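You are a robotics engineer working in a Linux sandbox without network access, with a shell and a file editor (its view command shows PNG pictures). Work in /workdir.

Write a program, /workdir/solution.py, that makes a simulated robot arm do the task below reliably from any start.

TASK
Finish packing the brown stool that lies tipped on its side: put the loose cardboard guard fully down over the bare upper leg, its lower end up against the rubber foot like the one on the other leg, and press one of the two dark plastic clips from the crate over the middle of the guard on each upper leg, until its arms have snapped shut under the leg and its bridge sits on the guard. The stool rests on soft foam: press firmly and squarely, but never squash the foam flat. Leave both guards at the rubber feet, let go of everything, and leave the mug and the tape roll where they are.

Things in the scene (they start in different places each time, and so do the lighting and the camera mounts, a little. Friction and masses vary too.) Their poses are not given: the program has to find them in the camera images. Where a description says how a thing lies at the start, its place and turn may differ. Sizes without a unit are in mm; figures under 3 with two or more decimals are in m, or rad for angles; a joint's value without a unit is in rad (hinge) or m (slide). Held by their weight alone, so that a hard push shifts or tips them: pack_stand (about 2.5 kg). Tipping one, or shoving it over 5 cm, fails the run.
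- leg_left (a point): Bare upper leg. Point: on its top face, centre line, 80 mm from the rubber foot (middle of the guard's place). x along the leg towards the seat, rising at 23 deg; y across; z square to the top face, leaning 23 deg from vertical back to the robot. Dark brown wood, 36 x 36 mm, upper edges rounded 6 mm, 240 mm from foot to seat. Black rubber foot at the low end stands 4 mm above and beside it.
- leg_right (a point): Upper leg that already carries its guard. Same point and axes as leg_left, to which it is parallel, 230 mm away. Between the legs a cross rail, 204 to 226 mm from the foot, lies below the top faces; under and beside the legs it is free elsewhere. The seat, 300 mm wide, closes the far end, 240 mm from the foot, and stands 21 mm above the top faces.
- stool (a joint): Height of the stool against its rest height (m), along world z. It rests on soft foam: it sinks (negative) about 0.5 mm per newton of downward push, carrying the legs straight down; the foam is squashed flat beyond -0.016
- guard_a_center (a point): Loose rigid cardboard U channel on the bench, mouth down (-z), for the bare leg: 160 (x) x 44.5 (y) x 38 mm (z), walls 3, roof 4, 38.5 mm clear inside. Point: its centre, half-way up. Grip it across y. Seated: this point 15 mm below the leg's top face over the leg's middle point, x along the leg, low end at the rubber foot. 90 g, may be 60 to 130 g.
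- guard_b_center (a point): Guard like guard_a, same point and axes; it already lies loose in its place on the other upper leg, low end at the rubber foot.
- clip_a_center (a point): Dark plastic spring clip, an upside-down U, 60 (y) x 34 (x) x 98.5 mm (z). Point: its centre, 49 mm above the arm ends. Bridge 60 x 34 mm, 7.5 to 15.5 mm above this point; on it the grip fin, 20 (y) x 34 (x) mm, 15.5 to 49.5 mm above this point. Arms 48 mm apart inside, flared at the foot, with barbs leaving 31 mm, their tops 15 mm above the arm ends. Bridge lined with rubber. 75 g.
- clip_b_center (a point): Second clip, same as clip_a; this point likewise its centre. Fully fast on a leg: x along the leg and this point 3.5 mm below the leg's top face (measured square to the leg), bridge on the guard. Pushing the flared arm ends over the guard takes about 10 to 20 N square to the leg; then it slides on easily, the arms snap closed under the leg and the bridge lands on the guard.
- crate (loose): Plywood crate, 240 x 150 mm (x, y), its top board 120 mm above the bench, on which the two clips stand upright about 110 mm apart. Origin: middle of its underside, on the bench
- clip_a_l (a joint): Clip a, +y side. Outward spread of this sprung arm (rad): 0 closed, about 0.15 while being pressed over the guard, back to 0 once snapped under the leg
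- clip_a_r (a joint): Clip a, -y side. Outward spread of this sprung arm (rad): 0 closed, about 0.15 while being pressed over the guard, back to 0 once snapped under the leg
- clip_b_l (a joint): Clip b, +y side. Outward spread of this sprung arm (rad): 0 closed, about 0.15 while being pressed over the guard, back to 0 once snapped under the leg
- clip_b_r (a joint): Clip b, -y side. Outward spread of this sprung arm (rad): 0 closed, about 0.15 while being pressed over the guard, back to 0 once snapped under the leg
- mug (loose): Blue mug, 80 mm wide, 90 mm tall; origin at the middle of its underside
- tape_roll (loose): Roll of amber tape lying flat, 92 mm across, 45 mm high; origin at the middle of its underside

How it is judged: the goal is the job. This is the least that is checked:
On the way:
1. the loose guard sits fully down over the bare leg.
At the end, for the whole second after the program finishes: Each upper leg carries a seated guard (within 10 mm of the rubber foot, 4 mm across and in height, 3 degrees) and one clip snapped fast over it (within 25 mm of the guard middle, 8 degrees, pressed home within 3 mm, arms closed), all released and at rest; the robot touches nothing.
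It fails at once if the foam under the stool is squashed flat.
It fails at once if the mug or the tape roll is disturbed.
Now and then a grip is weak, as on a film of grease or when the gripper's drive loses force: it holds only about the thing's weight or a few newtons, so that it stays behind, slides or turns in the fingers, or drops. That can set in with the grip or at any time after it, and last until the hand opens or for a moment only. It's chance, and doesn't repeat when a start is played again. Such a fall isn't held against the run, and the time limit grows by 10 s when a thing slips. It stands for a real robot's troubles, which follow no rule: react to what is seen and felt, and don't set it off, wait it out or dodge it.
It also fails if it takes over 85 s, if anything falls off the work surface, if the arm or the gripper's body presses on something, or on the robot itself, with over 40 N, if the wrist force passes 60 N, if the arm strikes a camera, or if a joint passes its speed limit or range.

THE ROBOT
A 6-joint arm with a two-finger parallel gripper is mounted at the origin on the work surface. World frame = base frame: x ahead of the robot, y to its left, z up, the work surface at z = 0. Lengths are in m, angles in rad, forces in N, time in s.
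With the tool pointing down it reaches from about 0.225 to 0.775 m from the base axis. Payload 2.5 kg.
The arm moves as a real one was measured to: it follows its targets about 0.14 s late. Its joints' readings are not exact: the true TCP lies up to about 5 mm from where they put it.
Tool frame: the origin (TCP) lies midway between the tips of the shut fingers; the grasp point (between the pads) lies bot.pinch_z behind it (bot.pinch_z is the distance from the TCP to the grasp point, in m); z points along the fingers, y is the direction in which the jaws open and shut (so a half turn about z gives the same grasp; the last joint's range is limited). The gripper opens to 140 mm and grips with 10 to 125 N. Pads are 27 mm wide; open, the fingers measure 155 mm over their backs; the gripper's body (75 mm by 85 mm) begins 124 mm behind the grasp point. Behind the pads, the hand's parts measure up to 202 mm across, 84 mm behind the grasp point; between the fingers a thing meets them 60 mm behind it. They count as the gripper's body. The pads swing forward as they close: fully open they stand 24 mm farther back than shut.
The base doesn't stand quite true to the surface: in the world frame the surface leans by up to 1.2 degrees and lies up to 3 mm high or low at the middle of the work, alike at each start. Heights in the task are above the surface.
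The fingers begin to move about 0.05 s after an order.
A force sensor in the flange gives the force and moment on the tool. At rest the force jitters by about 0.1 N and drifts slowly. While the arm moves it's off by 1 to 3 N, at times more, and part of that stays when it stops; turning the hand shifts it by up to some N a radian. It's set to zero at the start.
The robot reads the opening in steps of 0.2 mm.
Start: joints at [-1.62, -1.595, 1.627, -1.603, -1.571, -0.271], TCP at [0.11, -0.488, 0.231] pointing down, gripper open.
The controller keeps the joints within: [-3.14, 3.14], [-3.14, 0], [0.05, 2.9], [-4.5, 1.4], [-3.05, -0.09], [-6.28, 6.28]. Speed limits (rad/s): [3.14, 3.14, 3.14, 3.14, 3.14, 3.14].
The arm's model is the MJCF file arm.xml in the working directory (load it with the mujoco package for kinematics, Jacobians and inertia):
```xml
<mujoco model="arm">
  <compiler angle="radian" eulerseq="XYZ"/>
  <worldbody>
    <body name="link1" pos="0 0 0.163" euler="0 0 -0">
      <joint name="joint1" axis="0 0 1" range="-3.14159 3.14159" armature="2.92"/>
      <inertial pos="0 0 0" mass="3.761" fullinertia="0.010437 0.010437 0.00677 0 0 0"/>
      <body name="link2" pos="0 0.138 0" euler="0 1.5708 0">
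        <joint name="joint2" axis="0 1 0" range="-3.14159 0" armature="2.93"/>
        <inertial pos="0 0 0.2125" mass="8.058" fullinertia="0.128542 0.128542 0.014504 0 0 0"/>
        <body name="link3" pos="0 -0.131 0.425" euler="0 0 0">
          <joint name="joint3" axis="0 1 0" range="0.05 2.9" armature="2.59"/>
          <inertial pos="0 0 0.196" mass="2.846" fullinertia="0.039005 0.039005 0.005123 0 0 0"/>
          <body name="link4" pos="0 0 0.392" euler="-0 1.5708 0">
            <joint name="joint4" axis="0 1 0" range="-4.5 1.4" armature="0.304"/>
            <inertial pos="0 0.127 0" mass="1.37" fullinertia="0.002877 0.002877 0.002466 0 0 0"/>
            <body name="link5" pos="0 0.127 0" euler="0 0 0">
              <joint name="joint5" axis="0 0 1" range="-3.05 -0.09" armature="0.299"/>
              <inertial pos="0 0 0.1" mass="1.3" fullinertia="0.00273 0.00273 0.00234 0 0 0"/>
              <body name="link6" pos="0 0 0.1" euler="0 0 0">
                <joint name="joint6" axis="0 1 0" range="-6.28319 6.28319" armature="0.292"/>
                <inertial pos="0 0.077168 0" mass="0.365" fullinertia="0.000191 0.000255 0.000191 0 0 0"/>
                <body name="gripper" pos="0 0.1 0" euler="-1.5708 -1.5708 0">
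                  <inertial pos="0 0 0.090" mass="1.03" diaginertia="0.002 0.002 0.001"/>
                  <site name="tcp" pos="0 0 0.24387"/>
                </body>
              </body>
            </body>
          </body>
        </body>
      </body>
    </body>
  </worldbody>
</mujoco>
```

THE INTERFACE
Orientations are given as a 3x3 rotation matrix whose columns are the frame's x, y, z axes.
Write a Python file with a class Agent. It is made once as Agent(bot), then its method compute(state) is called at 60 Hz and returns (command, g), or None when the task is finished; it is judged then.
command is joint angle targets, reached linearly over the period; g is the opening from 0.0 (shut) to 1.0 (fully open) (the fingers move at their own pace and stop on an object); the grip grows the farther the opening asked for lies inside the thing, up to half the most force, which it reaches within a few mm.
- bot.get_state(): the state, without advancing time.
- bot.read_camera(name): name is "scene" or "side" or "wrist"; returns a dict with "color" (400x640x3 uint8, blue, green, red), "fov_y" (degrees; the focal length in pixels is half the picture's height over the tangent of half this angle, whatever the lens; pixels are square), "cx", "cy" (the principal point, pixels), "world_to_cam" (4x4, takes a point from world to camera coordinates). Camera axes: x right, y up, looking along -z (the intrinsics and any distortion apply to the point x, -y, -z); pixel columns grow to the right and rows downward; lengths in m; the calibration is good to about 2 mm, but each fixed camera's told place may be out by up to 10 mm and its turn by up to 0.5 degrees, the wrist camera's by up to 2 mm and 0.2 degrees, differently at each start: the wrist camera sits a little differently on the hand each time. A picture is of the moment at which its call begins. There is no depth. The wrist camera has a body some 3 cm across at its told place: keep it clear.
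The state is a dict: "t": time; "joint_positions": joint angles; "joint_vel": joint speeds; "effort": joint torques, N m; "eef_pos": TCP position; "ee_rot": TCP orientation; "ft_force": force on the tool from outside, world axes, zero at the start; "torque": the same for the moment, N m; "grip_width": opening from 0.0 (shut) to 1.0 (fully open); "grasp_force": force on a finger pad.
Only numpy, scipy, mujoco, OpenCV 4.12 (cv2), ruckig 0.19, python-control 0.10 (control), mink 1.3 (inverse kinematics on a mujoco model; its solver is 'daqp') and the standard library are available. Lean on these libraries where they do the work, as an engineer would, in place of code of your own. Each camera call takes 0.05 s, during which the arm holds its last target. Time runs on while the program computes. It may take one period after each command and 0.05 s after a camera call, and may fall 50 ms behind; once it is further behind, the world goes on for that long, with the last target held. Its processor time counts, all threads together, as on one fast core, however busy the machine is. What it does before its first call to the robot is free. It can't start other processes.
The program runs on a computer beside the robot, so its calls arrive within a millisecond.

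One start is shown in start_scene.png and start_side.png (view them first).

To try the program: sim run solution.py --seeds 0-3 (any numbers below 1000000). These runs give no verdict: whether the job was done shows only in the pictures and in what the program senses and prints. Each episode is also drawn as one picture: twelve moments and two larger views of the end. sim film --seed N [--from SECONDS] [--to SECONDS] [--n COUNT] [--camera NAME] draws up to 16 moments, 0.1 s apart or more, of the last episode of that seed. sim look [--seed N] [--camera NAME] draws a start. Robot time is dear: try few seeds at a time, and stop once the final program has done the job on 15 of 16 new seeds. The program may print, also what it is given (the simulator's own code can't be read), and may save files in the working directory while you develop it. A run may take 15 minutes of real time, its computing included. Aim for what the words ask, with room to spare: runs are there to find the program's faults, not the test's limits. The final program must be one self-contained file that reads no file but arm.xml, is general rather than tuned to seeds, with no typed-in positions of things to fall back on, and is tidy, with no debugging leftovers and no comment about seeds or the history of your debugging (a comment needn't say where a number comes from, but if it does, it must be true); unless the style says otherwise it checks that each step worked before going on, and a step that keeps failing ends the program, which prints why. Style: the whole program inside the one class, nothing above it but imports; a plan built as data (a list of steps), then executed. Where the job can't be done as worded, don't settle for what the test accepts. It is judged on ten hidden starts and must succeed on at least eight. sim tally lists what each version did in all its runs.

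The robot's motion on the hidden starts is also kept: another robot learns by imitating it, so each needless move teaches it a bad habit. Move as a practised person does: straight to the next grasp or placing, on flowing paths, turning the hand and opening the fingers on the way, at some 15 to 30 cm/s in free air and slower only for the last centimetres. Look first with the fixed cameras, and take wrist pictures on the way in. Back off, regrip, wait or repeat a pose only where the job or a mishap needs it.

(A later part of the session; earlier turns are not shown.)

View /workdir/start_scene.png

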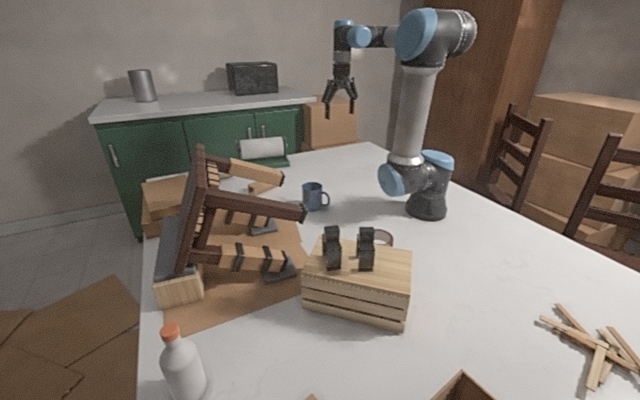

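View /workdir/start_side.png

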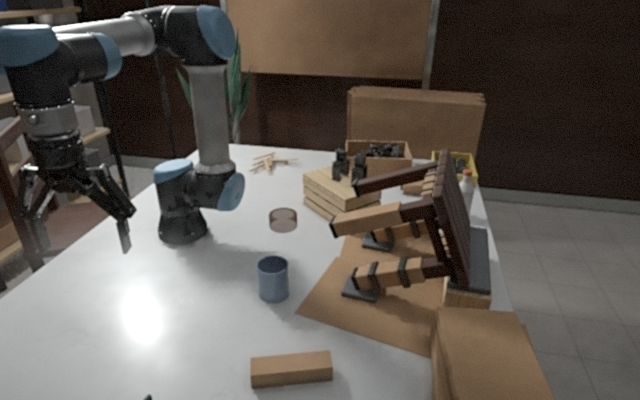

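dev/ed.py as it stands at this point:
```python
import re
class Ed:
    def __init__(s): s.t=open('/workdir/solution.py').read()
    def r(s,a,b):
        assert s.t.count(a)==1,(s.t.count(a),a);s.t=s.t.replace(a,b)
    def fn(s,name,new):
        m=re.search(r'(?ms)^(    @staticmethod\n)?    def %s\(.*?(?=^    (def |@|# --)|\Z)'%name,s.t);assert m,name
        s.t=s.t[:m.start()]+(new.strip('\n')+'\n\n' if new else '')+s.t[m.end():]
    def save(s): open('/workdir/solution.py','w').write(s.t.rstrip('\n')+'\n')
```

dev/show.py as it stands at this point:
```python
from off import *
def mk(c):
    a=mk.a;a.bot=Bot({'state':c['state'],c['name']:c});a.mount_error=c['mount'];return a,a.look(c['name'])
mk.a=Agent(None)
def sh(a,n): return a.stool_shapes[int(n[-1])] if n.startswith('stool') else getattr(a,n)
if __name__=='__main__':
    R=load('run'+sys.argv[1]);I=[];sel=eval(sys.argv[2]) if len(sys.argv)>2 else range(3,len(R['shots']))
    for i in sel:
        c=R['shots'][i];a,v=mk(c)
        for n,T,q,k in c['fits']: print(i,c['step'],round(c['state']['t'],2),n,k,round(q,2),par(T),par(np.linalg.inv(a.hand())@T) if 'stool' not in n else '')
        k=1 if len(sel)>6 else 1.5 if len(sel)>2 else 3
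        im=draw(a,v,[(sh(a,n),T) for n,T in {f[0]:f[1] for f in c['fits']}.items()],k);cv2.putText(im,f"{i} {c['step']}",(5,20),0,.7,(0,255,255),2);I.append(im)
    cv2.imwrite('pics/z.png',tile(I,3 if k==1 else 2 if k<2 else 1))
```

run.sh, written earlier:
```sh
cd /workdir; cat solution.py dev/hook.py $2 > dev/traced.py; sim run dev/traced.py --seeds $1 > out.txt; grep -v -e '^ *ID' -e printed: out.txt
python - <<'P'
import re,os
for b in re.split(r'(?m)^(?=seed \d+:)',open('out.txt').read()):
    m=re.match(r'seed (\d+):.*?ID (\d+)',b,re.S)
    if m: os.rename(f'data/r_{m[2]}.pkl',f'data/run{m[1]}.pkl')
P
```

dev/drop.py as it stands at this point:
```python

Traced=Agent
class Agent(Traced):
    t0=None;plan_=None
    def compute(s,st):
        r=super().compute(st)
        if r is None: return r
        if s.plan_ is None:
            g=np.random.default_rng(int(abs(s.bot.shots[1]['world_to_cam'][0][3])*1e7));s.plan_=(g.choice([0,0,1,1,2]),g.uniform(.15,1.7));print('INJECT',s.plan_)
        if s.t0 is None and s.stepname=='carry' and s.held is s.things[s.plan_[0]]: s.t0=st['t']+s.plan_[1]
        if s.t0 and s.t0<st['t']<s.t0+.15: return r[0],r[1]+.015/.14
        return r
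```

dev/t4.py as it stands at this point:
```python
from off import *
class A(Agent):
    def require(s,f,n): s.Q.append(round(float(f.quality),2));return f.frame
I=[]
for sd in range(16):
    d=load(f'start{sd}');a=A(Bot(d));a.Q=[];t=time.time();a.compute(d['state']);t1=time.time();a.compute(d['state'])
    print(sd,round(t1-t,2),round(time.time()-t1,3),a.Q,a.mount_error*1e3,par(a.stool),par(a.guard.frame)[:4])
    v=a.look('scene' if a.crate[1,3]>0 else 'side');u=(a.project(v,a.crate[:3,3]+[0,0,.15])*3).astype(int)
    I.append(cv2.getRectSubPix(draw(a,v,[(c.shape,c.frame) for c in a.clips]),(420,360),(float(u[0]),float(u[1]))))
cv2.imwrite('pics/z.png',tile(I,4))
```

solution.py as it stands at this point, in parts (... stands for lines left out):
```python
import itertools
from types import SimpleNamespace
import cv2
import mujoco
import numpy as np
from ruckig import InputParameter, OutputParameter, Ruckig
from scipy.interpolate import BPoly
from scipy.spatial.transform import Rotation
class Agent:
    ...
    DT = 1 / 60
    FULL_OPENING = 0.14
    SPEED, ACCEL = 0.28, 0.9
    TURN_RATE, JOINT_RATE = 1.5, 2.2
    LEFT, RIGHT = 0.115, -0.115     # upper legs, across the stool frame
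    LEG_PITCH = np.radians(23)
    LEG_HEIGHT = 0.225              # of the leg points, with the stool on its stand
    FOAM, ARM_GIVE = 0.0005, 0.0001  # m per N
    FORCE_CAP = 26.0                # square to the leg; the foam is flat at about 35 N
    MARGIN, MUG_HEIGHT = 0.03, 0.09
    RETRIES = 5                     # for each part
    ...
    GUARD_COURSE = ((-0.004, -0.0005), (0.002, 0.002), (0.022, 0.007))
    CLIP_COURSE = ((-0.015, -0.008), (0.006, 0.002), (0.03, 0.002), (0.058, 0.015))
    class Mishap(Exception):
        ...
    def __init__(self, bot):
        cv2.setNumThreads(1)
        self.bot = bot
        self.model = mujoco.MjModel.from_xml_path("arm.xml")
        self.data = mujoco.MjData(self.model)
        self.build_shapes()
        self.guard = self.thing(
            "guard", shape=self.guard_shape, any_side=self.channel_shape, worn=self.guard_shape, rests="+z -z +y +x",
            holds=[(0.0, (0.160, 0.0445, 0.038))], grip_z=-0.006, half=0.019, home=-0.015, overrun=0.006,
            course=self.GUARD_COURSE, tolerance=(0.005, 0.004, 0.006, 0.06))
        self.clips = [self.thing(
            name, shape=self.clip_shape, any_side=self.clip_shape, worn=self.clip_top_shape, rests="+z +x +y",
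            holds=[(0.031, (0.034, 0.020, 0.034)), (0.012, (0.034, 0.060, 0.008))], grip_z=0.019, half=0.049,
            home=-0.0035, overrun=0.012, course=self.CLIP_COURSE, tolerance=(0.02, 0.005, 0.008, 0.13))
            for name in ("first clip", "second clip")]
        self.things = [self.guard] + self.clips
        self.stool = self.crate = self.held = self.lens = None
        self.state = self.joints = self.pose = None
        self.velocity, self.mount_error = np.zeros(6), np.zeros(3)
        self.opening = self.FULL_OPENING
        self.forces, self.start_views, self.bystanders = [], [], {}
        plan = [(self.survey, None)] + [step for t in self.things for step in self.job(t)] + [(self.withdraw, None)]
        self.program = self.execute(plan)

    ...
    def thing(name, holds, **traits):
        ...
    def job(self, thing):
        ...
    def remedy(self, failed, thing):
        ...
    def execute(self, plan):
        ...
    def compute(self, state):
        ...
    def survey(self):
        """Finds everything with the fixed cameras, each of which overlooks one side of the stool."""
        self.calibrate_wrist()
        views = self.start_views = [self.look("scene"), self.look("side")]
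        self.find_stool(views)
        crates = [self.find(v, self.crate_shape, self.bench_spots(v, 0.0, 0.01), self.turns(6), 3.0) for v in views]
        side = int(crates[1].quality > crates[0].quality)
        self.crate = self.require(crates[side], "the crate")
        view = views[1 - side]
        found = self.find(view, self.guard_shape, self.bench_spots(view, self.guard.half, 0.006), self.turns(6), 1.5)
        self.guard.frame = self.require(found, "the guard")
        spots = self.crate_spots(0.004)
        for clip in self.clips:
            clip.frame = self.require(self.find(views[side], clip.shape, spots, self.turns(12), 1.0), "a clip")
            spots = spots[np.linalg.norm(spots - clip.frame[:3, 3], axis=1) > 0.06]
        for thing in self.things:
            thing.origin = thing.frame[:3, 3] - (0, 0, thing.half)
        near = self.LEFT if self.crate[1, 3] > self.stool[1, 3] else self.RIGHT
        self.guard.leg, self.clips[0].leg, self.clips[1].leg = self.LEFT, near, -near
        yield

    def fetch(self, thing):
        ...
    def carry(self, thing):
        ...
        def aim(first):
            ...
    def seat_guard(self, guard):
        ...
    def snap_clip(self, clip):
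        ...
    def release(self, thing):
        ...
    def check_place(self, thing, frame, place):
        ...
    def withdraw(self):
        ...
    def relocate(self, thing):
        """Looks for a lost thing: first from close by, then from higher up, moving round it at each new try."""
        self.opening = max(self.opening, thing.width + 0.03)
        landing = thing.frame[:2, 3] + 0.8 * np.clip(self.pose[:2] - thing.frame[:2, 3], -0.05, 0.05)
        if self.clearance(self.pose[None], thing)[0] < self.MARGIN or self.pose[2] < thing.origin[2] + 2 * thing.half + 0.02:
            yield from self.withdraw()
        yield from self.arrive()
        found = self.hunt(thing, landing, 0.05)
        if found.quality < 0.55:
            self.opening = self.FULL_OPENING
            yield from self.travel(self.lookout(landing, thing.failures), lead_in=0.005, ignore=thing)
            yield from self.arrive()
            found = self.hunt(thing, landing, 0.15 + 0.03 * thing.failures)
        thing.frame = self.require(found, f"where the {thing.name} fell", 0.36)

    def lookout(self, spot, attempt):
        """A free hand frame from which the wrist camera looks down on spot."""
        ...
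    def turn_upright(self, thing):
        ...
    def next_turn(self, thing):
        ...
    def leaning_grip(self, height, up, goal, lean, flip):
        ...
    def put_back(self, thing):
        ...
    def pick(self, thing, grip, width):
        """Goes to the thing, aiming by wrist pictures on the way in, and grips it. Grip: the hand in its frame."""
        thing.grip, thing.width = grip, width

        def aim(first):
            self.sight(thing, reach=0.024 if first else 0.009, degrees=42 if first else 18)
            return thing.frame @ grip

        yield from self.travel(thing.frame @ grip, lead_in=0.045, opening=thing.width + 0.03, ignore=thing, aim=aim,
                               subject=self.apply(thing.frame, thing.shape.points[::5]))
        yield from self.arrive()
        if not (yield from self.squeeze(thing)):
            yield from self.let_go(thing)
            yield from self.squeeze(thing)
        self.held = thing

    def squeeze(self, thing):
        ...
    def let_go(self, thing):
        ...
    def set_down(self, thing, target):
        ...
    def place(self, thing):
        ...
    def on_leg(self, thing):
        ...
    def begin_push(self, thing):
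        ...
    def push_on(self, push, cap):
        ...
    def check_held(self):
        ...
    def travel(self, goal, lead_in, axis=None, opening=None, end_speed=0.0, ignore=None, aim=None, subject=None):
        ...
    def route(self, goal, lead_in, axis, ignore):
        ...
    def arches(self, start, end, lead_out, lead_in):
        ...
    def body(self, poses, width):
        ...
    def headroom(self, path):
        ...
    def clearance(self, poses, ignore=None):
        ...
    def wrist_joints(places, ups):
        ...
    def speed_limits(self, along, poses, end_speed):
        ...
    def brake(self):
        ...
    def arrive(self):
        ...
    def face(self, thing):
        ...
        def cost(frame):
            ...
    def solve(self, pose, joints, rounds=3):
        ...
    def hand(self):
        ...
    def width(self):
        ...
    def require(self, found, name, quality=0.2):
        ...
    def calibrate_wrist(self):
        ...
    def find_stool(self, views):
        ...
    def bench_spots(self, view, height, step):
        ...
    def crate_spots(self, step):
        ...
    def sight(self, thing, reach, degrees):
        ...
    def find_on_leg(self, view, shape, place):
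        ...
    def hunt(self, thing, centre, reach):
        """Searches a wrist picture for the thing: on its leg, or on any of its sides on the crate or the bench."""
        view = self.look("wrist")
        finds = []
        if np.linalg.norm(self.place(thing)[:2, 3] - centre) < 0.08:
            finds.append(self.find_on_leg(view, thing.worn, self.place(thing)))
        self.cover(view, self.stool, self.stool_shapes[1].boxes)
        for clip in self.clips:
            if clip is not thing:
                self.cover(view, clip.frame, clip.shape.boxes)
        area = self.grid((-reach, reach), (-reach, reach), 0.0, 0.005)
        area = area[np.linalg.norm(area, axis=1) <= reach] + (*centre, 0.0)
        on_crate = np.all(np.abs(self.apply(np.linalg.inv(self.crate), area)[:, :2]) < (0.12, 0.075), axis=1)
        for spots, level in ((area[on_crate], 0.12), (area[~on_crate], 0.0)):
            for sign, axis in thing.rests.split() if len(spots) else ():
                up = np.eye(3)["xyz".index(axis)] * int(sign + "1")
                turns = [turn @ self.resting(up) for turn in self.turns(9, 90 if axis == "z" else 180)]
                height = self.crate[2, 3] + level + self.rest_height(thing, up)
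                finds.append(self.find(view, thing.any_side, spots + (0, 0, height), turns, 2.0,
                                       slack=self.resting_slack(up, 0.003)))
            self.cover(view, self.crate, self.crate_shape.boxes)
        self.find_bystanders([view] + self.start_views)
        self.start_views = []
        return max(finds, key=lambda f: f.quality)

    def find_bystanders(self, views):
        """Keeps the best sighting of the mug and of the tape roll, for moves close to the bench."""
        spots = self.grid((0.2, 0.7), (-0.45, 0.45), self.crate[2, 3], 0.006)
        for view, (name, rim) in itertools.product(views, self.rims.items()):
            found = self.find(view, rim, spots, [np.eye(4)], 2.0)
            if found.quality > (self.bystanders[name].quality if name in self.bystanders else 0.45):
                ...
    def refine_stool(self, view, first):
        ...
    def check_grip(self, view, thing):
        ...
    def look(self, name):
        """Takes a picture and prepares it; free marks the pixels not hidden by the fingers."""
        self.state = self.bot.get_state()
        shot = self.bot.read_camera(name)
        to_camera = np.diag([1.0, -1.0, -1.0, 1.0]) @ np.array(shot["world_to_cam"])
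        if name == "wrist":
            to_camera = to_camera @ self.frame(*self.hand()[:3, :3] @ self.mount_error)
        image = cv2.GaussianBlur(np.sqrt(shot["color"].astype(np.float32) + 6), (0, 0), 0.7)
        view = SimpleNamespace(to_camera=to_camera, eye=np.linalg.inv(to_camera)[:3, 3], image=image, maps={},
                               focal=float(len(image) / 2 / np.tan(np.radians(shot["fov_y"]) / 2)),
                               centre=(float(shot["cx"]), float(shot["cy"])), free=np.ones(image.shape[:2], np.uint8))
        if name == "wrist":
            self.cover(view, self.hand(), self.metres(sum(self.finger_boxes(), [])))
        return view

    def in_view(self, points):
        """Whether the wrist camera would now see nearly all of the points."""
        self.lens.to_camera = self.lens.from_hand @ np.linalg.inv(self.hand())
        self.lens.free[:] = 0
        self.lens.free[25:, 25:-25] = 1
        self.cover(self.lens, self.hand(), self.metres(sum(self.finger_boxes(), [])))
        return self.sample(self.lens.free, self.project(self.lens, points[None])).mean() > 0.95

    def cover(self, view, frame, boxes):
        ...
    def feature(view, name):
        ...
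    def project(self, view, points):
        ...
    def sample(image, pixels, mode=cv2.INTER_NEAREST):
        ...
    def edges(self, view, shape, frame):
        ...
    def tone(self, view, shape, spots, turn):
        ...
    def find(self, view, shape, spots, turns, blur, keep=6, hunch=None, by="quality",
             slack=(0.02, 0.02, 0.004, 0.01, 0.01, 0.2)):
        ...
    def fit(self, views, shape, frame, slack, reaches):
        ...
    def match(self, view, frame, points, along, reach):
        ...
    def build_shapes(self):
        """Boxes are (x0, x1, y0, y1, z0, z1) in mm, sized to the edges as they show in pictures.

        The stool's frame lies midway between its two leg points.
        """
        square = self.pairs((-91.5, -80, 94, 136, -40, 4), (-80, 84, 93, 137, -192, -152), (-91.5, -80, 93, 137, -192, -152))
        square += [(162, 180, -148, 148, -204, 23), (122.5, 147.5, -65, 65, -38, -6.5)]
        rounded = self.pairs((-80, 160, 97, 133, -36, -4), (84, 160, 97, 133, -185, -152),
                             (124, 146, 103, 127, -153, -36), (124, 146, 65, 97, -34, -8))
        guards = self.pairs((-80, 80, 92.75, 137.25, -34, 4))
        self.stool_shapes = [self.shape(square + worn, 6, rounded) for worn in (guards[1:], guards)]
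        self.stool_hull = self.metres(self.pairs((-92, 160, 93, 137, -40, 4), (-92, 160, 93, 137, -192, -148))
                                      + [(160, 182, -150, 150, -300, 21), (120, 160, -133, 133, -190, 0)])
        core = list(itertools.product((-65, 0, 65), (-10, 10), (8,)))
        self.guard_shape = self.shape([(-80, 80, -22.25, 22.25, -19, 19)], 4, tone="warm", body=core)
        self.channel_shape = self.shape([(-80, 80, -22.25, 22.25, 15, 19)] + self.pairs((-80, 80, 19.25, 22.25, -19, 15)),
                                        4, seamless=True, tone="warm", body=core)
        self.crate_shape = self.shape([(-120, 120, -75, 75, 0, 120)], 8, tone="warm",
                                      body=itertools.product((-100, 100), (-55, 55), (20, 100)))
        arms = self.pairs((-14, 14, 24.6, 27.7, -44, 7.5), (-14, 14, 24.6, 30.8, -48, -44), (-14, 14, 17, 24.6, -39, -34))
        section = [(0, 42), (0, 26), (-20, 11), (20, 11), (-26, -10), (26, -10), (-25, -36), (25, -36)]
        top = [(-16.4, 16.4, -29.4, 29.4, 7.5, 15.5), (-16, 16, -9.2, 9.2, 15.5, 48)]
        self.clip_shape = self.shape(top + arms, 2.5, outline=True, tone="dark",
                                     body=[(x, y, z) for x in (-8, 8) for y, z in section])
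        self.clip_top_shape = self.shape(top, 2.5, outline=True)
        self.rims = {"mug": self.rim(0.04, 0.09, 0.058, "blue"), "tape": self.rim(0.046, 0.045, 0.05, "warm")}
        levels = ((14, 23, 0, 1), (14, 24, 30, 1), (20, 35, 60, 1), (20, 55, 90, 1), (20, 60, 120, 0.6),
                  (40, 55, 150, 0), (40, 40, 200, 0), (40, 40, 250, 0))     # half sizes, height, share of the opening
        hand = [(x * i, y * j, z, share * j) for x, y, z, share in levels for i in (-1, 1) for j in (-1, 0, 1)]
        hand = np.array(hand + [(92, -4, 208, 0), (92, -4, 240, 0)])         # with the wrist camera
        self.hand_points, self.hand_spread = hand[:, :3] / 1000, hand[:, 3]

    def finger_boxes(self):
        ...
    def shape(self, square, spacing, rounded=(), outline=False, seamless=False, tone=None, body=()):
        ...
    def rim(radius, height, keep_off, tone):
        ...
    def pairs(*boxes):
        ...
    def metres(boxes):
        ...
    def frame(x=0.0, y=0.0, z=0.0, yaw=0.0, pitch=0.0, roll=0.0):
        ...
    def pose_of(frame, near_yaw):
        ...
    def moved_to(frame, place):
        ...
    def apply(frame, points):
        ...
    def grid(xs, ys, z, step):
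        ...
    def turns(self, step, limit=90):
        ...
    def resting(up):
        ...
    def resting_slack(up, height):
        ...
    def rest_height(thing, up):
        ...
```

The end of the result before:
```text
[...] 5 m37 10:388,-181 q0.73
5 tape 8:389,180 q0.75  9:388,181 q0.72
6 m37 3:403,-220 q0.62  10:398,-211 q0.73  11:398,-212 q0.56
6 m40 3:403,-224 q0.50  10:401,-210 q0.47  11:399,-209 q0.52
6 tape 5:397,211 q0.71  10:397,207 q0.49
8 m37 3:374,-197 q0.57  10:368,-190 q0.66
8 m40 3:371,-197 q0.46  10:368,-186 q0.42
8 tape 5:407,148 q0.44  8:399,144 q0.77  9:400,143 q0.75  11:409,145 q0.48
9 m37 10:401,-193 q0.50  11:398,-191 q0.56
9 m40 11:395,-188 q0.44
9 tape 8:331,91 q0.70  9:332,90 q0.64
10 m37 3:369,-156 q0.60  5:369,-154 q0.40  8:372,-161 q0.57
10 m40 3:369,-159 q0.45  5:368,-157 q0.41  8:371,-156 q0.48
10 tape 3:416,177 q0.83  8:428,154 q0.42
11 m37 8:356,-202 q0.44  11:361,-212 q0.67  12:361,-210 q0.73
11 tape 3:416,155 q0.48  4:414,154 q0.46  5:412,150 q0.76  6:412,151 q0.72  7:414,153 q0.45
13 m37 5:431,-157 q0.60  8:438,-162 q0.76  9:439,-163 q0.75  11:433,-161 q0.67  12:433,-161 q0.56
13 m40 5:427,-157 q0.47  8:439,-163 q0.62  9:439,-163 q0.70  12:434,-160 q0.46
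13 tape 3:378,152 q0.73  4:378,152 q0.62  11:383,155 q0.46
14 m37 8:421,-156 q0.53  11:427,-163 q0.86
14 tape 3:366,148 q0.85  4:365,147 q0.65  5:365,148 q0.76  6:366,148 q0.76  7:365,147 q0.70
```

```bash
cd /workdir/dev; python - <<'E'
from ed import Ed
e=Ed()
e.r("self.forces, self.start_views, self.bystanders","self.forces, self.wrist_views, self.bystanders")
e.r("views = self.start_views = [","views = [")
e.r("        self.find_bystanders([view] + self.start_views)\n        self.start_views = []\n","")
e.fn('find_bystanders','''
    def find_bystanders(self):
        """Takes the best sighting of the mug and of the tape roll from the wrist pictures so far."""
        spots = self.grid((0.2, 0.7), (-0.45, 0.45), self.crate[2, 3], 0.006)
        while self.wrist_views:
            view = self.wrist_views.pop()
            self.cover(view, self.stool, self.stool_shapes[1].boxes)
            self.cover(view, self.crate, self.crate_shape.boxes)
            for name, rim in self.rims.items():
                best = self.bystanders[name].quality if name in self.bystanders else 0.42
                if best < 0.7 and (found := self.find(view, rim, spots, [np.eye(4)], 2.0)).quality > best:
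                    self.bystanders[name] = found
''')
e.r("self.rim(0.04, 0.09,","self.rim(0.037, 0.09,")
e.r("self.metres(sum(self.finger_boxes(), [])))\n        return view","self.metres(sum(self.finger_boxes(), [])))\n            self.wrist_views.append(view)\n        return view")
e.r('''fell", 0.36)
''','''fell", 0.36)
        if thing.frame[2, 2] < 0.8 or np.linalg.norm(thing.frame[:2, 3] - thing.origin[:2]) > 0.02:
            self.find_bystanders()
''')
e.r("        thing.grip, thing.width = grip, width\n","""        thing.grip, thing.width = grip, width
        if not self.on_leg(thing) and self.clearance(self.pose_of(thing.frame @ grip, 0.0)[None], thing)[0] < -0.005:
            raise self.Mishap(f"there is no room for the hand at the {thing.name}")
""")
e.save()
E
sed -i 's/g.choice(\[0,0,1,1,2\]),g.uniform(.15,1.7)/g.choice([1,0,0,1,2]),g.uniform(.45,1.6)/' drop.py; bash run.sh 15-20 dev/drop.py
```

```text
seed 15: ran (37.83 s, 8.46 s of it while the program computed)
  peaks (forces smoothed over 0.04 s; joint_speed as a share of its limit): {'wrist_N': 16.69, 'joint_speed': 0.5}
    INJECT (np.int64(2), 0.8422281443492773)
    0.93 stool [559.1, -18.7, 220.2, -8.5, 22.7, 1.3] mount [0.3 1.  0. ]
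    9.09 seat_guard dur 1.5 Fmax [1.4 0.9 5.5] gap end 2.0 min 1.5 xy [-3.2  0. ]
    9.28   placed guard [-0.9, -0.2, 1.0, -0.0, -0.4, 0.0] q0.82
    16.14 snap_clip dur 1.7 Fmax [ 3.7  2.  18. ] gap end 3.7 min 2.8 xy [-1.2 -0. ]
    16.32   placed first clip [-1.9, -0.4, -0.6, 0.2, -0.3, 0.0] q0.69
    16.32   placed guard [-0.4, -1.7, 1.0, -0.1, -0.5, 0.0] q0.77
    19.69   WEAK carry
    19.9 s: carry failed: the second clip is no longer in the fingers.
    20.19   HUNT shot 15 [ 0.492 -0.204] 0.05 q0.45 (array([ 515., -214.,   46.]), array([-0.,  0.,  1.])) [0.45, 0.37, 0.33] []
    21.68   HUNT shot 16 [ 0.492 -0.204] 0.18 q0.48 (array([ 516., -236.,   15.]), array([ 1., -0.,  0.])) [0.16, 0.18, 0.14, 0.41, 0.48, 0.41] []
    21.7 s: turn_upright failed: the second clip lies where the hand cannot get at it.
    23.32   HUNT shot 17 [ 0.476 -0.196] 0.05 q0.44 (array([ 514., -234.,   14.]), array([1., 0., 0.])) [0.36, 0.44, 0.41] ['mug', 'tape']
    24.61   HUNT shot 18 [ 0.476 -0.196] 0.21 q0.42 (array([ 510., -234.,   14.]), array([ 1.,  0., -0.])) [0.1, 0.13, 0.12, 0.32, 0.42, 0.3] ['mug', 'tape']
    24.6 s: turn_upright failed: the second clip lies where the hand cannot get at it.
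    25.77   HUNT shot 19 [ 0.47  -0.194] 0.05 q0.34 (array([ 471., -242.,   46.]), array([ 0., -0.,  1.])) [0.34, 0.26, 0.29] ['mug', 'tape']
    27.43   HUNT shot 20 [ 0.47  -0.194] 0.24 q0.46 (array([ 516., -237.,   14.]), array([ 1.,  0., -0.])) [0.16, 0.22, 0.26, 0.4, 0.46, 0.37] ['mug', 'tape']
    27.4 s: turn_upright failed: the second clip lies where the hand cannot get at it.
    29.59   HUNT shot 21 [ 0.476 -0.252] 0.05 q0.46 (array([ 517., -238.,   15.]), array([1., 0., 0.])) [0.17, 0.17, 0.2, 0.42, 0.46, 0.34] ['mug', 'tape']
    30.89   HUNT shot 22 [ 0.476 -0.252] 0.27 q0.51 (array([ 520., -259.,   29.]), array([0., 1., 0.])) [0.18, 0.2, 0.17, 0.45, 0.48, 0.51] ['mug', 'tape']
    30.9 s: turn_upright failed: the second clip lies where the hand cannot get at it.
    33.64   HUNT shot 23 [ 0.48  -0.224] 0.05 q0.50 (array([ 519., -258.,   29.]), array([0., 1., 0.])) [0.45, 0.43, 0.5] ['mug', 'tape']
    34.64   HUNT shot 24 [ 0.48  -0.224] 0.3 q0.51 (array([ 511., -238.,   15.]), array([ 1.,  0., -0.])) [0.2, 0.24, 0.17, 0.39, 0.51, 0.4] ['mug', 'tape']
    34.6 s: turn_upright failed: the second clip lies where the hand cannot get at it.
    Giving up: the stool is not fully packed.
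seed 16: ran (36.17 s, 4.92 s of it while the program computed)
  peaks (forces smoothed over 0.04 s; joint_speed as a share of its limit): {'wrist_N': 14.39, 'joint_speed': 0.59}
    INJECT (np.int64(2), 1.3795792046502422)
    0.81 stool [595.7, 4.9, 215.7, -3.0, 23.0, 1.3] mount [-0.9 -0.7  0. ]
    9.94 seat_guard dur 1.5 Fmax [4.7 1.4 5.7] gap end 0.5 min -0.1 xy [-3. -0.]
    10.12   placed guard [-0.2, -0.1, -1.2, 0.3, -0.3, -0.0] q0.85
    14.09   WEAK carry
    15.82   GRIP [6.6, 0.0, 21.9, 0.0, 13.7, 0.0] [0.14, 0.51]
    18.02 snap_clip dur 1.6 Fmax [ 2.6  1.9 16. ] gap end 6.6 min 5.9 xy [-0.4 -0. ]
    18.21   placed first clip [-0.7, -0.3, -0.0, -0.2, -0.1, 0.0] q0.59
    18.21   placed guard [1.1, -0.9, -0.4, 0.4, 0.0, 0.0] q0.81
    22.69   WEAK carry
    22.9 s: carry failed: the second clip is no longer in the fingers.
    23.19   HUNT shot 15 [ 0.514 -0.14 ] 0.05 q0.35 (array([ 514., -189.,   46.]), array([-0., -0.,  1.])) [0.35, 0.28, 0.32] []
    24.37   HUNT shot 16 [ 0.514 -0.14 ] 0.18 q0.40 (array([ 609., -137.,   46.]), array([ 0., -0.,  1.])) [0.4, 0.38, 0.31] []
    24.4 s: fetch failed: there is no room for the hand at the second clip.
    25.80   HUNT shot 17 [ 0.569 -0.122] 0.05 q0.43 (array([ 611., -138.,   46.]), array([ 0., -0.,  1.])) [0.43, 0.31, 0.39] ['mug', 'tape']
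    27.29   HUNT shot 18 [ 0.569 -0.122] 0.21 q0.26 (array([574., -83.,  46.]), array([ 0., -0.,  1.])) [0.26, 0.26, 0.24] ['mug', 'tape']
    27.3 s: relocate failed: cannot make out where the second clip fell.
    28.43   HUNT shot 19 [ 0.569 -0.097] 0.05 q0.36 (array([569., -94.,  46.]), array([-0.,  0.,  1.])) [0.36, 0.22, 0.32] ['mug', 'tape']
    30.06   HUNT shot 20 [ 0.569 -0.097] 0.24 q0.49 (array([ 531., -180.,   14.]), array([ 1., -0.,  0.])) [0.34, 0.49, 0.35] ['mug', 'tape']
    34.0 s: turn_upright failed: there is no clear way for the hand.
    34.3 s: put_back failed: there is no clear way for the hand.
    34.6 s: put_back failed: there is no clear way for the hand.
    Giving up: the stool is not fully packed.
seed 17: stopped at 34.12 s: the arm or the gripper's body pressed on something with over 40 N (34.12 s, 5.67 s of it while the program computed)
  peaks (forces smoothed over 0.04 s; joint_speed as a share of its limit): {'wrist_N': 36.69, 'joint_speed': 0.69}
    INJECT (np.int64(1), 0.9605771627231745)
    0.85 stool [475.4, -66.0, 222.3, -2.5, 22.5, 1.2] mount [ 1.2 -0.6  0. ]
    9.87 seat_guard dur 1.4 Fmax [2.  1.6 5.8] gap end 1.8 min 1.4 xy [-3. -0.]
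    10.05   placed guard [0.0, -0.2, 1.1, -0.0, -0.2, 0.0] q0.79
    14.15   WEAK carry
    14.27   GRIP [11.8, 0.0, 42.5, 0.0, -1.1, 0.0] [0.27, 0.36]
    14.3 s: carry failed: the first clip is no longer in the fingers.
    14.63   HUNT shot 11 [ 0.432 -0.22 ] 0.05 q0.23 (array([ 475., -225.,   45.]), array([-0.,  0.,  1.])) [0.22, 0.23, 0.19, 0.22] []
    15.91   HUNT shot 12 [ 0.432 -0.22 ] 0.18 q0.22 (array([ 498., -175.,  227.]), array([0.4, 0. , 0.9])) [0.22, 0.2, 0.17, 0.19, 0.19, 0.17, 0.18] []
    15.9 s: relocate failed: cannot make out where the first clip fell.
    16.87   HUNT shot 13 [ 0.414 -0.205] 0.05 q0.27 (array([ 456., -204.,   45.]), array([-0.,  0.,  1.])) [0.22, 0.27, 0.2, 0.26] []
    18.18   HUNT shot 14 [ 0.414 -0.205] 0.21 q0.27 (array([ 514., -144.,   45.]), array([-0., -0.,  1.])) [0.13, 0.1, 0.12, 0.17, 0.27, 0.27, 0.27] []
    18.2 s: relocate failed: cannot make out where the first clip fell.
    19.21   HUNT shot 15 [ 0.414 -0.205] 0.05 q0.21 (array([ 379., -246.,   46.]), array([-0.,  0.,  1.])) [0.13, 0.21, 0.08, 0.14] []
    20.90   HUNT shot 16 [ 0.414 -0.205] 0.24 q0.34 (array([ 385., -290.,   28.]), array([0., 1., 0.])) [0.13, 0.16, 0.2, 0.15, 0.17, 0.14, 0.34] []
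    20.9 s: relocate failed: cannot make out where the first clip fell.
    22.98   HUNT shot 17 [ 0.414 -0.256] 0.05 q0.35 (array([ 400., -293.,   28.]), array([0., 1., 0.])) [0.29, 0.14, 0.35] []
    24.10   HUNT shot 18 [ 0.414 -0.256] 0.27 q0.68 (array([ 225., -444.,   14.]), array([ 1.,  0., -0.])) [0.13, 0.17, 0.14, 0.23, 0.68, 0.36] []
    33.15   HUNT shot 21 [ 0.225 -0.441] 0.05 q0.59 (array([ 225., -447.,   42.]), array([-0., -0.,  1.])) [0.59, 0.16, 0.25] ['mug', 'tape']
    33.1 s: fetch failed: there is no clear way for the hand.
seed 18: ran (56.04 s, 5.38 s of it while the program computed)
  peaks (forces smoothed over 0.04 s; joint_speed as a share of its limit): {'wrist_N': 18.8, 'joint_speed': 0.66}
    INJECT (np.int64(1), 0.46715086495631003)
    0.82 stool [579.1, 69.2, 226.9, -8.0, 23.0, 1.6] mount [-1.2 -1.3  0. ]
    9.79 seat_guard dur 1.5 Fmax [4.2 1.2 5.8] gap end -0.3 min -1.2 xy [-3.2  0. ]
    9.97   placed guard [-0.6, -0.1, -0.1, 0.1, -0.4, -0.0] q0.81
    14.11   WEAK carry
    14.3 s: carry failed: the first clip is no longer in the fingers.
    14.61   HUNT shot 10 [ 0.467 -0.326] 0.05 q0.05 (array([ 515., -326.,   30.]), array([-0.,  1., -0.])) [0.04, 0.02, 0.05] []
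    15.78   HUNT shot 11 [ 0.467 -0.326] 0.18 q0.15 (array([ 522., -376.,  136.]), array([ 1., -0.,  0.])) [0.13, 0.15, 0.08, 0.02, 0.03, 0.02] []
    15.8 s: relocate failed: cannot make out where the first clip fell.
    16.77   HUNT shot 12 [ 0.421 -0.323] 0.05 q0.00 False [] []
    17.85   HUNT shot 13 [ 0.421 -0.323] 0.21 q0.35 (array([ 450., -127.,   30.]), array([-0.,  1.,  0.])) [0.15, 0.12, 0.28, 0.31, 0.13, 0.35] []
    17.9 s: relocate failed: cannot make out where the first clip fell.
    19.87   HUNT shot 14 [ 0.427 -0.323] 0.05 q0.13 (array([ 392., -315.,  167.]), array([-0., -0.,  1.])) [0.13] []
    21.38   HUNT shot 15 [ 0.427 -0.323] 0.24 q0.57 (array([ 267., -492.,   15.]), array([ 1.,  0., -0.])) [0.16, 0.08, 0.18, 0.3, 0.57, 0.35] []
    29.65   HUNT shot 18 [ 0.272 -0.497] 0.05 q0.54 (array([ 266., -491.,   15.]), array([1., 0., 0.])) [0.23, 0.54, 0.2] ['mug', 'tape']
    31.38   HUNT shot 19 [ 0.272 -0.497] 0.24 q0.55 (array([ 267., -494.,   15.]), array([ 1., -0., -0.])) [0.21, 0.15, 0.19, 0.3, 0.55, 0.33] ['mug', 'tape']
    39.02   HUNT shot 22 [ 0.268 -0.495] 0.05 q0.67 (array([ 264., -491.,   46.]), array([-0.,  0.,  1.])) [0.67, 0.29, 0.22] ['mug', 'tape']
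    46.02 snap_clip dur 1.7 Fmax [ 2.7  2.  21.7] gap end 2.6 min 1.5 xy [-1.4  0. ]
    46.20   placed first clip [-3.1, -0.0, -0.1, 0.3, 0.0, 0.0] q0.71
    46.20   placed guard [0.6, -1.0, 1.4, 0.1, -0.4, 0.0] q0.72
    53.55 snap_clip dur 1.5 Fmax [ 2.8  2.4 14. ] gap end 3.3 min 2.7 xy [-0. -0.]
    53.73   placed second clip [-0.4, -0.1, 0.8, -0.1, 0.2, -0.0] q0.68
    53.73   placed guard [-0.5, -1.2, -0.3, 0.5, -0.0, 0.0] q0.67
    Done: both upper legs carry a guard and a clip.
seed 19: ran (29.67 s, 6.65 s of it while the program computed)
  peaks (forces smoothed over 0.04 s; joint_speed as a share of its limit): {'wrist_N': 9.46, 'joint_speed': 0.43}
    INJECT (np.int64(1), 0.515590749664556)
    0.86 stool [532.9, 27.3, 224.4, -7.8, 22.2, 1.2] mount [-0.4  0.1  0. ]
    9.45 seat_guard dur 1.4 Fmax [1.8 1.2 6. ] gap end 1.5 min 1.0 xy [-3.2 -0. ]
    9.63   placed guard [-0.4, -0.3, 2.0, -0.0, -0.4, 0.0] q0.74
    13.30   WEAK carry
    13.5 s: carry failed: the first clip is no longer in the fingers.
    13.82   HUNT shot 10 [ 0.437 -0.163] 0.05 q0.42 (array([ 394., -175.,   47.]), array([0., 0., 1.])) [0.42, 0.24, 0.35] []
    15.00   HUNT shot 11 [ 0.437 -0.163] 0.18 q0.47 (array([ 404., -183.,   47.]), array([0., 0., 1.])) [0.39, 0.19, 0.23, 0.47, 0.23, 0.38] []
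    15.0 s: fetch failed: there is no room for the hand at the first clip.
    16.09   HUNT shot 12 [ 0.37  -0.145] 0.05 q0.42 (array([ 394., -181.,   47.]), array([-0.,  0.,  1.])) [0.42, 0.3, 0.41] ['mug', 'tape']
    17.57   HUNT shot 13 [ 0.37  -0.145] 0.21 q0.42 (array([507., -61.,  47.]), array([0., 0., 1.])) [0.17, 0.13, 0.22, 0.42, 0.33, 0.36] ['mug', 'tape']
    17.6 s: fetch failed: there is no room for the hand at the first clip.
    19.47   HUNT shot 14 [ 0.467 -0.03 ] 0.05 q0.38 (array([519., -30.,  30.]), array([-0.,  1.,  0.])) [0.05, 0.34, 0.19, 0.38] ['mug', 'tape']
    20.89   HUNT shot 15 [ 0.467 -0.03 ] 0.24 q0.32 (array([ 520., -109.,   47.]), array([0., 0., 1.])) [0.19, 0.32, 0.15, 0.27] ['mug', 'tape']
    20.9 s: relocate failed: cannot make out where the first clip fell.
    22.86   HUNT shot 16 [ 0.467 -0.101] 0.05 q0.28 (array([ 515., -110.,   30.]), array([0., 1., 0.])) [0.25, 0.26, 0.2, 0.28] ['mug', 'tape']
    23.87   HUNT shot 17 [ 0.467 -0.101] 0.27 q0.43 (array([ 466., -318.,  167.]), array([-0., -0.,  1.])) [0.22, 0.43, 0.25, 0.21, 0.28, 0.19, 0.34] ['mug', 'tape']
    23.9 s: fetch failed: there is no room for the hand at the first clip.
    25.18   HUNT shot 18 [ 0.426 -0.278] 0.05 q0.37 (array([ 469., -311.,  167.]), array([ 0., -0.,  1.])) [0.37, 0.05, 0.08, 0.15, 0.14, 0.18] ['mug', 'tape']
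    26.65   HUNT shot 19 [ 0.426 -0.278] 0.3 q0.35 (array([ 473., -318.,  167.]), array([-0., -0.,  1.])) [0.35, 0.33, 0.2, 0.24, 0.21, 0.25] ['mug', 'tape']
    26.6 s: relocate failed: cannot make out where the first clip fell.
    Giving up: the stool is not fully packed.
seed 20: ran (29.87 s, 7.43 s of it while the program computed)
  peaks (forces smoothed over 0.04 s; joint_speed as a share of its limit): {'wrist_N': 8.25, 'joint_speed': 0.35}
    INJECT (np.int64(1), 0.7242031655741406)
    0.75 stool [531.8, -81.6, 221.7, -0.0, 22.7, 1.3] mount [-0.1 -1.1  0. ]
    7.98 seat_guard dur 1.5 Fmax [2.4 1.7 7. ] gap end 2.1 min 1.4 xy [-3.2  0. ]
    8.17   placed guard [0.1, 0.0, -0.3, 0.2, -0.2, -0.0] q0.71
    11.73   WEAK carry
    11.9 s: carry failed: the first clip is no longer in the fingers.
    12.23   HUNT shot 10 [0.467 0.226] 0.05 q0.12 (array([492., 256.,  30.]), array([ 0.,  1., -0.])) [0.07, 0.07, 0.11, 0.07, 0.12] []
    13.45   HUNT shot 11 [0.467 0.226] 0.18 q0.51 (array([371., 263., 167.]), array([0., 0., 1.])) [0.51, 0.19, 0.24, 0.38, 0.48, 0.34] []
    13.4 s: fetch failed: there is no room for the hand at the first clip.
    14.67   HUNT shot 12 [0.39  0.223] 0.05 q0.51 (array([371., 264., 168.]), array([0., 0., 1.])) [0.51, 0.18, 0.26, 0.18, 0.1, 0.13] ['tape']
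    16.27   HUNT shot 13 [0.39  0.223] 0.21 q0.31 (array([366., 265., 168.]), array([-0., -0.,  1.])) [0.31, 0.17, 0.21, 0.29, 0.22, 0.21] ['tape']
    16.3 s: relocate failed: cannot make out where the first clip fell.
    18.12   HUNT shot 14 [0.331 0.269] 0.05 q0.43 (array([370., 260., 168.]), array([0., 0., 1.])) [0.43, 0.15, 0.13, 0.25, 0.21, 0.2] ['tape']
    19.71   HUNT shot 15 [0.331 0.269] 0.24 q0.25 (array([300., 237.,  48.]), array([-0., -0.,  1.])) [0.25, 0.19, 0.25, 0.25, 0.16, 0.2] ['tape']
    19.7 s: relocate failed: cannot make out where the first clip fell.
    21.93   HUNT shot 16 [0.34  0.223] 0.05 q0.38 (array([371., 263., 168.]), array([ 0., -0.,  1.])) [0.38, 0.14, 0.18, 0.24, 0.24, 0.18] ['tape']
    23.30   HUNT shot 17 [0.34  0.223] 0.27 q0.24 (array([370., 261., 167.]), array([-0.,  0.,  1.])) [0.24, 0.18, 0.19, 0.19, 0.18, 0.13] ['tape']
    23.3 s: relocate failed: cannot make out where the first clip fell.
    25.67   HUNT shot 18 [0.331 0.223] 0.05 q0.29 (array([289., 242.,  48.]), array([-0., -0.,  1.])) [0.17, 0.21, 0.17, 0.29, 0.18, 0.22] ['tape']
    26.88   HUNT shot 19 [0.331 0.223] 0.3 q0.34 (array([374., 263., 168.]), array([-0.,  0.,  1.])) [0.34, 0.24, 0.23, 0.22, 0.2, 0.21] ['tape']
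    26.9 s: relocate failed: cannot make out where the first clip fell.
    Giving up: the stool is not fully packed.
seed 15 drawn, picture: /workdir/pics/film_47_15.png
seed 16 drawn, picture: /workdir/pics/film_47_16.png
seed 17 drawn, picture: /workdir/pics/film_47_17.png
seed 18 drawn, picture: /workdir/pics/film_47_18.png
seed 19 drawn, picture: /workdir/pics/film_47_19.png
seed 20 drawn, picture: /workdir/pics/film_47_20.png
6 run
```

```bash
cd /workdir/dev; cat > t14.py <<'E'
from show import *
I=[]
for sd,i in eval(sys.argv[1]):
    c=load(f'run{sd}')['shots'][i];a,v=mk(c);f=max(c['fits'],key=lambda f:f[2]);im=draw(a,v,[(sh(a,f[0]),f[1])],1);cv2.putText(im,f"{sd}/{i} {f[2]:.2f}",(5,20),0,.7,(0,255,255),2);I.append(im)
cv2.imwrite('pics/z.png',tile(I,3))
E
python t14.py "[(15,16),(15,22),(16,16),(16,20),(18,11),(18,15),(18,17),(18,18),(19,11),(19,17),(20,11),(20,15)]"; cd ..; sim film --seed 18 --from 24.5 --to 29.5 --n 12 --camera side
```

View /workdir/pics/z.png

View /workdir/pics/film_47_17.png

```text
picture: /workdir/pics/part_1_18.png
```

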